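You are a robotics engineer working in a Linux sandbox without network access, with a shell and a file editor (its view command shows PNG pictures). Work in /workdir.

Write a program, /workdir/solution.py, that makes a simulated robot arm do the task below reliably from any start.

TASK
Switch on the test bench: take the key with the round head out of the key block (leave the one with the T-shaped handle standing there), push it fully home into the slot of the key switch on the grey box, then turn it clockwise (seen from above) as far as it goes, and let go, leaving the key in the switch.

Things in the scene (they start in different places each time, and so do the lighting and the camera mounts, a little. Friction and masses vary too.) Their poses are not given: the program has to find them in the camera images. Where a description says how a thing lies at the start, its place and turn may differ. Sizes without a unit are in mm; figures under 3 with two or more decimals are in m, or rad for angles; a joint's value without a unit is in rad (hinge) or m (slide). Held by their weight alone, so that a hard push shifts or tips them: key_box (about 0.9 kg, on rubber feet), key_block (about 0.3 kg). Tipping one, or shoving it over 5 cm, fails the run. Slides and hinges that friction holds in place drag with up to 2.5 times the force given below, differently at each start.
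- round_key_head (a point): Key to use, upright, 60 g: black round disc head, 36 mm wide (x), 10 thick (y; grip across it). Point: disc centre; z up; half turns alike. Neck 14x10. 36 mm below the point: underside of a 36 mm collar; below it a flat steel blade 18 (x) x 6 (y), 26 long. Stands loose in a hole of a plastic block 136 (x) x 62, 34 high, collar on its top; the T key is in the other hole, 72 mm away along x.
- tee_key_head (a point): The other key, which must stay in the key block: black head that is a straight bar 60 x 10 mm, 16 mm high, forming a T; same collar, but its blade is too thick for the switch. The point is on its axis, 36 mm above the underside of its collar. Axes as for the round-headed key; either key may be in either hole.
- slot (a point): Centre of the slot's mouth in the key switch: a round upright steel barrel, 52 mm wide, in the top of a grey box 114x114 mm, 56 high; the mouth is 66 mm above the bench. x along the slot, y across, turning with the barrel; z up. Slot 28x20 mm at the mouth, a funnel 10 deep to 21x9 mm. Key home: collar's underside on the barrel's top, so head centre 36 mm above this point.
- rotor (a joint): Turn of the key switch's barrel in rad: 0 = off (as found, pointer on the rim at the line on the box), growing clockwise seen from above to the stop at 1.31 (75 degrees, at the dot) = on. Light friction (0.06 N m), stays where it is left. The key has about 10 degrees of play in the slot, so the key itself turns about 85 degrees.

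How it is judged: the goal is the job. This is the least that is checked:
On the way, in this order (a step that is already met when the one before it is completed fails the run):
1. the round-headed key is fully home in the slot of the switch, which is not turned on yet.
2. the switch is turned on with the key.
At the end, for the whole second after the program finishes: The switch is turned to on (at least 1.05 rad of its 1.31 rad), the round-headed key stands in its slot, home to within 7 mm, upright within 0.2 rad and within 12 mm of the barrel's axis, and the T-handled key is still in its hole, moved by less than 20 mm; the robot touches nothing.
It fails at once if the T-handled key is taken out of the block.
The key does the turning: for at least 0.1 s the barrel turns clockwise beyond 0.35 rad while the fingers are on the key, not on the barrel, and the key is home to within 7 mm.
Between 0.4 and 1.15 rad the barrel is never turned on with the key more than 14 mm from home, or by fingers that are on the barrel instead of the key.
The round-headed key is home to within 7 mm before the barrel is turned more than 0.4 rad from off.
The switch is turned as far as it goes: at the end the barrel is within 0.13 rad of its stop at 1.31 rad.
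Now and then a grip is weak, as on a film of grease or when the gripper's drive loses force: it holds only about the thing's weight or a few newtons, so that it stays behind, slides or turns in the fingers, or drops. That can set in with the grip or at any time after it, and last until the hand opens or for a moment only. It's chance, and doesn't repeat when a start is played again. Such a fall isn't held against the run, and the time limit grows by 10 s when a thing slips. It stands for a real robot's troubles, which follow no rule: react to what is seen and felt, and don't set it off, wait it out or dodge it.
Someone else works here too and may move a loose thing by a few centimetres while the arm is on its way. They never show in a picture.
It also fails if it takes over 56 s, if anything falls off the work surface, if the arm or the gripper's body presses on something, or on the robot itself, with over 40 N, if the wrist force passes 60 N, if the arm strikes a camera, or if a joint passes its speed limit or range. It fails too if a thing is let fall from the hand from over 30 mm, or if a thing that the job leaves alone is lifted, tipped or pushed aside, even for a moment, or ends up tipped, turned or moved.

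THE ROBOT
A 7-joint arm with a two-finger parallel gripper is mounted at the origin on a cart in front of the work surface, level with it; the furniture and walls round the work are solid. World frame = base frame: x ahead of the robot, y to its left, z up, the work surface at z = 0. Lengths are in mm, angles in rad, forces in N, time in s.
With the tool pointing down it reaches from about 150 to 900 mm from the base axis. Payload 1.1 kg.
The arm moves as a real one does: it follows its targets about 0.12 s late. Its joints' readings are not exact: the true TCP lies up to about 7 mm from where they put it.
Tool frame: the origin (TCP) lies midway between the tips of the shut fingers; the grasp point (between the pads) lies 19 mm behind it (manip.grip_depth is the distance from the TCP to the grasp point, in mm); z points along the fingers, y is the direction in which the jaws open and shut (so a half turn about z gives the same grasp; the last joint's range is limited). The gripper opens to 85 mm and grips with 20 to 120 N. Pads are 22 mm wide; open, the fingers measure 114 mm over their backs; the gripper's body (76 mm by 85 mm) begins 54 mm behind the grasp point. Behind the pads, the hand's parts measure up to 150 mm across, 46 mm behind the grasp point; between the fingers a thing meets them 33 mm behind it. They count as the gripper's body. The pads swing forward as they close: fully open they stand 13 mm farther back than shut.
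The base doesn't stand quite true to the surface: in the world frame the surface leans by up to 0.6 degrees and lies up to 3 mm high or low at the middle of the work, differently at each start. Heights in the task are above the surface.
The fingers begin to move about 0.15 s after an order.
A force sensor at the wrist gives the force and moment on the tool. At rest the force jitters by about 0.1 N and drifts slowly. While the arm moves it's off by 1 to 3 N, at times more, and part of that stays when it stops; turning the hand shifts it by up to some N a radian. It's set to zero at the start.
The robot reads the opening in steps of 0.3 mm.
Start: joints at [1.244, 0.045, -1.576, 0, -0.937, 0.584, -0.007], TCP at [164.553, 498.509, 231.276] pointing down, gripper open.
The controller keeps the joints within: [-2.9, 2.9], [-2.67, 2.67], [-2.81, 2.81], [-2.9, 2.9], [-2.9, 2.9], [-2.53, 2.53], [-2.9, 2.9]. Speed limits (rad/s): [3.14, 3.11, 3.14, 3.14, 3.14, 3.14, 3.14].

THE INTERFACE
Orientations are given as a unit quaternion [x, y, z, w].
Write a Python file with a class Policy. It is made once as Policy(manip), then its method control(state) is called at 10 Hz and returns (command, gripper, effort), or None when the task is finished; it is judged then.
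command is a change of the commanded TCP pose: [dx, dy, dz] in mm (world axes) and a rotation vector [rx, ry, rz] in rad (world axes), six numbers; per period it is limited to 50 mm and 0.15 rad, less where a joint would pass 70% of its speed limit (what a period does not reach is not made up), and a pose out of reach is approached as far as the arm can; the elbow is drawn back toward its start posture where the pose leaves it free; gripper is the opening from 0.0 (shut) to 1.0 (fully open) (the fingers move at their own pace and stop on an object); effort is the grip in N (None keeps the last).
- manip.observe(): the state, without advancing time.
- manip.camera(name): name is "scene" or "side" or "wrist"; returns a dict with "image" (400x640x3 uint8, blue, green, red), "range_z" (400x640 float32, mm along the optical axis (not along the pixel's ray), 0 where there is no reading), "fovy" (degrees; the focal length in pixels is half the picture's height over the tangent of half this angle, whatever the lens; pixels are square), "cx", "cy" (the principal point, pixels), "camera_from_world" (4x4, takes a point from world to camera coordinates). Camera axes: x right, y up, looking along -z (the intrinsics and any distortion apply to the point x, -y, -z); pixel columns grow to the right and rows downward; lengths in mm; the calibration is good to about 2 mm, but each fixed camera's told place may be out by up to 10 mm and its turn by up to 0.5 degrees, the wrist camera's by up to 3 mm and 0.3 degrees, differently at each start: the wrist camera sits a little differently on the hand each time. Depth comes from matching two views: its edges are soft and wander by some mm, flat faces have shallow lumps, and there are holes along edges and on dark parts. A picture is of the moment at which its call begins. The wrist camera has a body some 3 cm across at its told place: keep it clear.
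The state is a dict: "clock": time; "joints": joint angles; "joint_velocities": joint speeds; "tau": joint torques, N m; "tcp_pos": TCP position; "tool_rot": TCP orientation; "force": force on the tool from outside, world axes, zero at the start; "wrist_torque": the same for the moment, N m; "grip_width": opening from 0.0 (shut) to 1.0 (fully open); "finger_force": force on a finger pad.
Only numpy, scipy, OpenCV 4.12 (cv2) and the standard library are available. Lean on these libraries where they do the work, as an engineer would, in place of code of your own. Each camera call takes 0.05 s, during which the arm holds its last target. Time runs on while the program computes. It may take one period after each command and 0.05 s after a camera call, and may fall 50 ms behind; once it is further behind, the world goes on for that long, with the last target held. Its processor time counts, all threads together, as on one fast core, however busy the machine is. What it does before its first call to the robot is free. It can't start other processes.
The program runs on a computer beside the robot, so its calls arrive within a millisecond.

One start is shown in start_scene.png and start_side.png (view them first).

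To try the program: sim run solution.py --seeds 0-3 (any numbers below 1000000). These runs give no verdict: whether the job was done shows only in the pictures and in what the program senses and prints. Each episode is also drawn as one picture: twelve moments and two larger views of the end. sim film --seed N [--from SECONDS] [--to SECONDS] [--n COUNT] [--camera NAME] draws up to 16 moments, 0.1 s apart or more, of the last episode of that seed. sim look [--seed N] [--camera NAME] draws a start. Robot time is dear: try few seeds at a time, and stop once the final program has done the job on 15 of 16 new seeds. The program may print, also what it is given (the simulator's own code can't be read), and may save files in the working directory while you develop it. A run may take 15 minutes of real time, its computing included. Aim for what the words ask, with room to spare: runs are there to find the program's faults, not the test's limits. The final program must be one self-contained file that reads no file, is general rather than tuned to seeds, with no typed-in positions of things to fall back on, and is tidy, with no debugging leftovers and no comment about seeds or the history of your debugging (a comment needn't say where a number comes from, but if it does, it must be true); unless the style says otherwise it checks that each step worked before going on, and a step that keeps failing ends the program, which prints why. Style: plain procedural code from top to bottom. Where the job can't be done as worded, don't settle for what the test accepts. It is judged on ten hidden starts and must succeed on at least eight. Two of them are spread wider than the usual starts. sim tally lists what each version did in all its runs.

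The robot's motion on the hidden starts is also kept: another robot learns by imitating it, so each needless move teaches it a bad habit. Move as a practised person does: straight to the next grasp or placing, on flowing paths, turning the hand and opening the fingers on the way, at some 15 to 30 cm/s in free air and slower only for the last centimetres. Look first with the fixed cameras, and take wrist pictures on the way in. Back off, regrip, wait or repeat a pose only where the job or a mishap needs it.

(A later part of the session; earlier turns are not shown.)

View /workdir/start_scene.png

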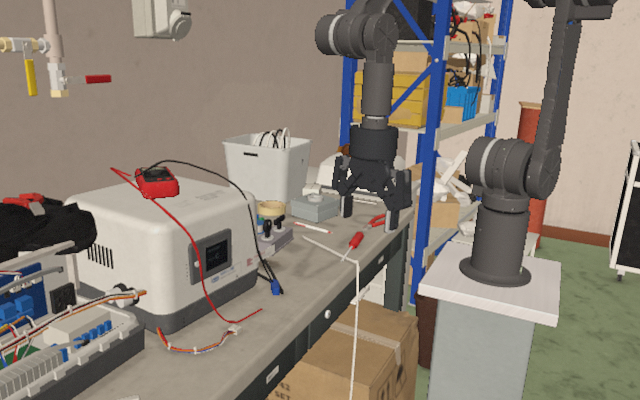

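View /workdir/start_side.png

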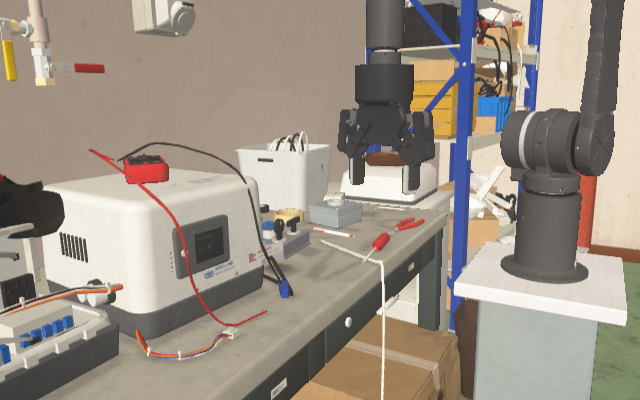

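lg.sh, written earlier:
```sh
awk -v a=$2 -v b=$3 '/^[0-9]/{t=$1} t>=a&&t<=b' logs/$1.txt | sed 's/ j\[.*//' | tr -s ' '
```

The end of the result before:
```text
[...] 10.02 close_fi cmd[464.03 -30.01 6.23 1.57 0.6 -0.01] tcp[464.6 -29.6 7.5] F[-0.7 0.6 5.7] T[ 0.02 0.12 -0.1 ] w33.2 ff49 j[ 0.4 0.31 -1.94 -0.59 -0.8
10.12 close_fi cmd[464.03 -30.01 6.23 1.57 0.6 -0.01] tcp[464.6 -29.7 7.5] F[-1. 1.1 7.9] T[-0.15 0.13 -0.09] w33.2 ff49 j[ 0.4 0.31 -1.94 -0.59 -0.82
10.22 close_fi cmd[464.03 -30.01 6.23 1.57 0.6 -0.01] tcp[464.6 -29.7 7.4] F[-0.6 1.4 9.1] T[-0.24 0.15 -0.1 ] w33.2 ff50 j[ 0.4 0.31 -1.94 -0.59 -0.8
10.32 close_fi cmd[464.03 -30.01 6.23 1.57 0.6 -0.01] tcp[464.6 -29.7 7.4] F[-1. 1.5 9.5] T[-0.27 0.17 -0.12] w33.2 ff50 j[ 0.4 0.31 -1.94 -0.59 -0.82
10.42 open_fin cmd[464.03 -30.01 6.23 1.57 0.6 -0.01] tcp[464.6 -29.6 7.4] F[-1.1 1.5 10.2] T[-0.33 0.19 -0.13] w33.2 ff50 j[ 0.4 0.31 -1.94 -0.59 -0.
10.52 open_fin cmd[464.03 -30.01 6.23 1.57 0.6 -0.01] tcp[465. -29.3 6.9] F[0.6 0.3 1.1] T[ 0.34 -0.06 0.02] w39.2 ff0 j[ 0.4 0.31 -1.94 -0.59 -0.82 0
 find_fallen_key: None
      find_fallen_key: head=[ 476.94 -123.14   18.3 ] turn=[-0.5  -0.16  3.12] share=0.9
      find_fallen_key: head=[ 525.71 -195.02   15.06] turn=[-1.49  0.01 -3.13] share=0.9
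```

```bash
cd /workdir; bash lg.sh 98979595 6.2 7.8 | grep -v -e standing -e switch| cut -c1-130; sim film --seed 15 --from 6.6 --to 7.7 --n 12 --camera wrist
```

View /workdir/pics/part_4_15.png

```text
6.20 carry_to cmd[ 504.64 -146.13 131.62 -0.16 0.01 0. ] tcp[ 502.9 -150. 136.7] F[ 0.4 -0.9 0.2] T[ 0.06 -0.01 -0.05] w9.3 ff50 j
 find_held_key: head=[ -0.86 0. -19.1 ] turn=[0. 0.01 3.14] share=1.0 by_rim=0.0
6.35 carry_to cmd[ 504.53 -145.75 124.02 -0.26 0.01 0. ] tcp[ 503.3 -149.3 136.4] F[ 0.4 -1.1 0.1] T[ 0.05 0.02 -0.07] w9.3 ff50 j
6.45 carry_to cmd[ 504.53 -145.75 112.27 -0.33 0.01 0. ] tcp[ 505.5 -149.8 132.7] F[ 0.8 -2. 1.2] T[ 0.03 -0.02 -0.06] w9.3 ff50 j
 find_held_key: head=[ -0.85 0. -19.18] turn=[0. 0.01 3.14] share=0.99 by_rim=0.0
6.60 carry_to cmd[ 504.72 -145.32 104.54 -0.36 0.01 0. ] tcp[ 504.7 -149.2 120.2] F[ 0.2 -1.4 0.4] T[ 0.04 0.01 -0.04] w12.6 ff0 j
6.70 carry_to cmd[ 504.76 -145.21 106.56 -0.36 0.01 0. ] tcp[ 505.3 -148.8 114. ] F[ 0.3 -1. 2.8] T[ 0.25 0.02 -0.05] w12.6 ff1 j[
 find_held_key: head=[-1.7 0. 17.06] turn=[ 0. -0. 3.14] share=0.99 by_rim=0.0
6.85 carry_to cmd[ 505.29 -145.46 118.31 -0.35 -0. 0. ] tcp[ 505.1 -146.7 111. ] F[ 0.6 -1.2 0.2] T[ 0.02 -0.03 -0.04] w12.6 ff0 j
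6.95 carry_to cmd[ 505.73 -145.79 135.05 -0.35 -0. 0. ] tcp[ 504.6 -145.8 115.1] F[ 0.4 -1. -1.6] T[ 0.05 -0.04 -0.06] w7.3 ff28 j
 find_held_key: head=[-0.73 0. 16.25] turn=[0. 0.02 3.14] share=1.0 by_rim=0.0
7.10 carry_to cmd[ 505.07 -145.74 143.47 -0.35 0.02 0. ] tcp[ 505.3 -145.5 133.6] F[ 0.9 -1.4 0.5] T[ 0.02 -0.01 -0.06] w0.0 ff0 j
 find_fallen_key: None
7.31 reach_fo cmd[ 504.52 -145.77 161.64 -0.35 0. 0. ] tcp[ 505.9 -145.3 146.4] F[ 0.6 -1.9 -1. ] T[ 0.02 -0.05 -0.05] w0.0 ff0 j[
7.41 reach_fo cmd[ 504.6 -145.83 182.16 -0.35 0. 0. ] tcp[ 503.2 -144.5 158. ] F[ 0.3 -1.3 -1.2] T[ 0.01 0.03 -0.05] w6.0 ff0 j[-0
7.51 reach_fo cmd[ 504.6 -145.83 195.2 -0.35 0. 0. ] tcp[ 504.5 -144.9 178.5] F[ 0.7 -1. 0.4] T[ 0.02 -0.01 -0.04] w20.6 ff0 j[-0.
 find_fallen_key: None
7.66 reach_fo cmd[ 504.6 -145.83 200. -0.35 0. 0. ] tcp[ 506.6 -145.5 197.1] F[ 0.2 -1.7 0.9] T[ 0.03 -0. -0.05] w41.6 ff0 j[-0.29
7.76 reach_fo cmd[ 504.6 -145.83 200. -0.35 0. 0. ] tcp[ 505.3 -145.1 199.7] F[ 0.2 -1.7 0.2] T[ 0.05 -0. -0.03] w41.9 ff0 j[-0.29
picture: /workdir/pics/part_4_15.png
```

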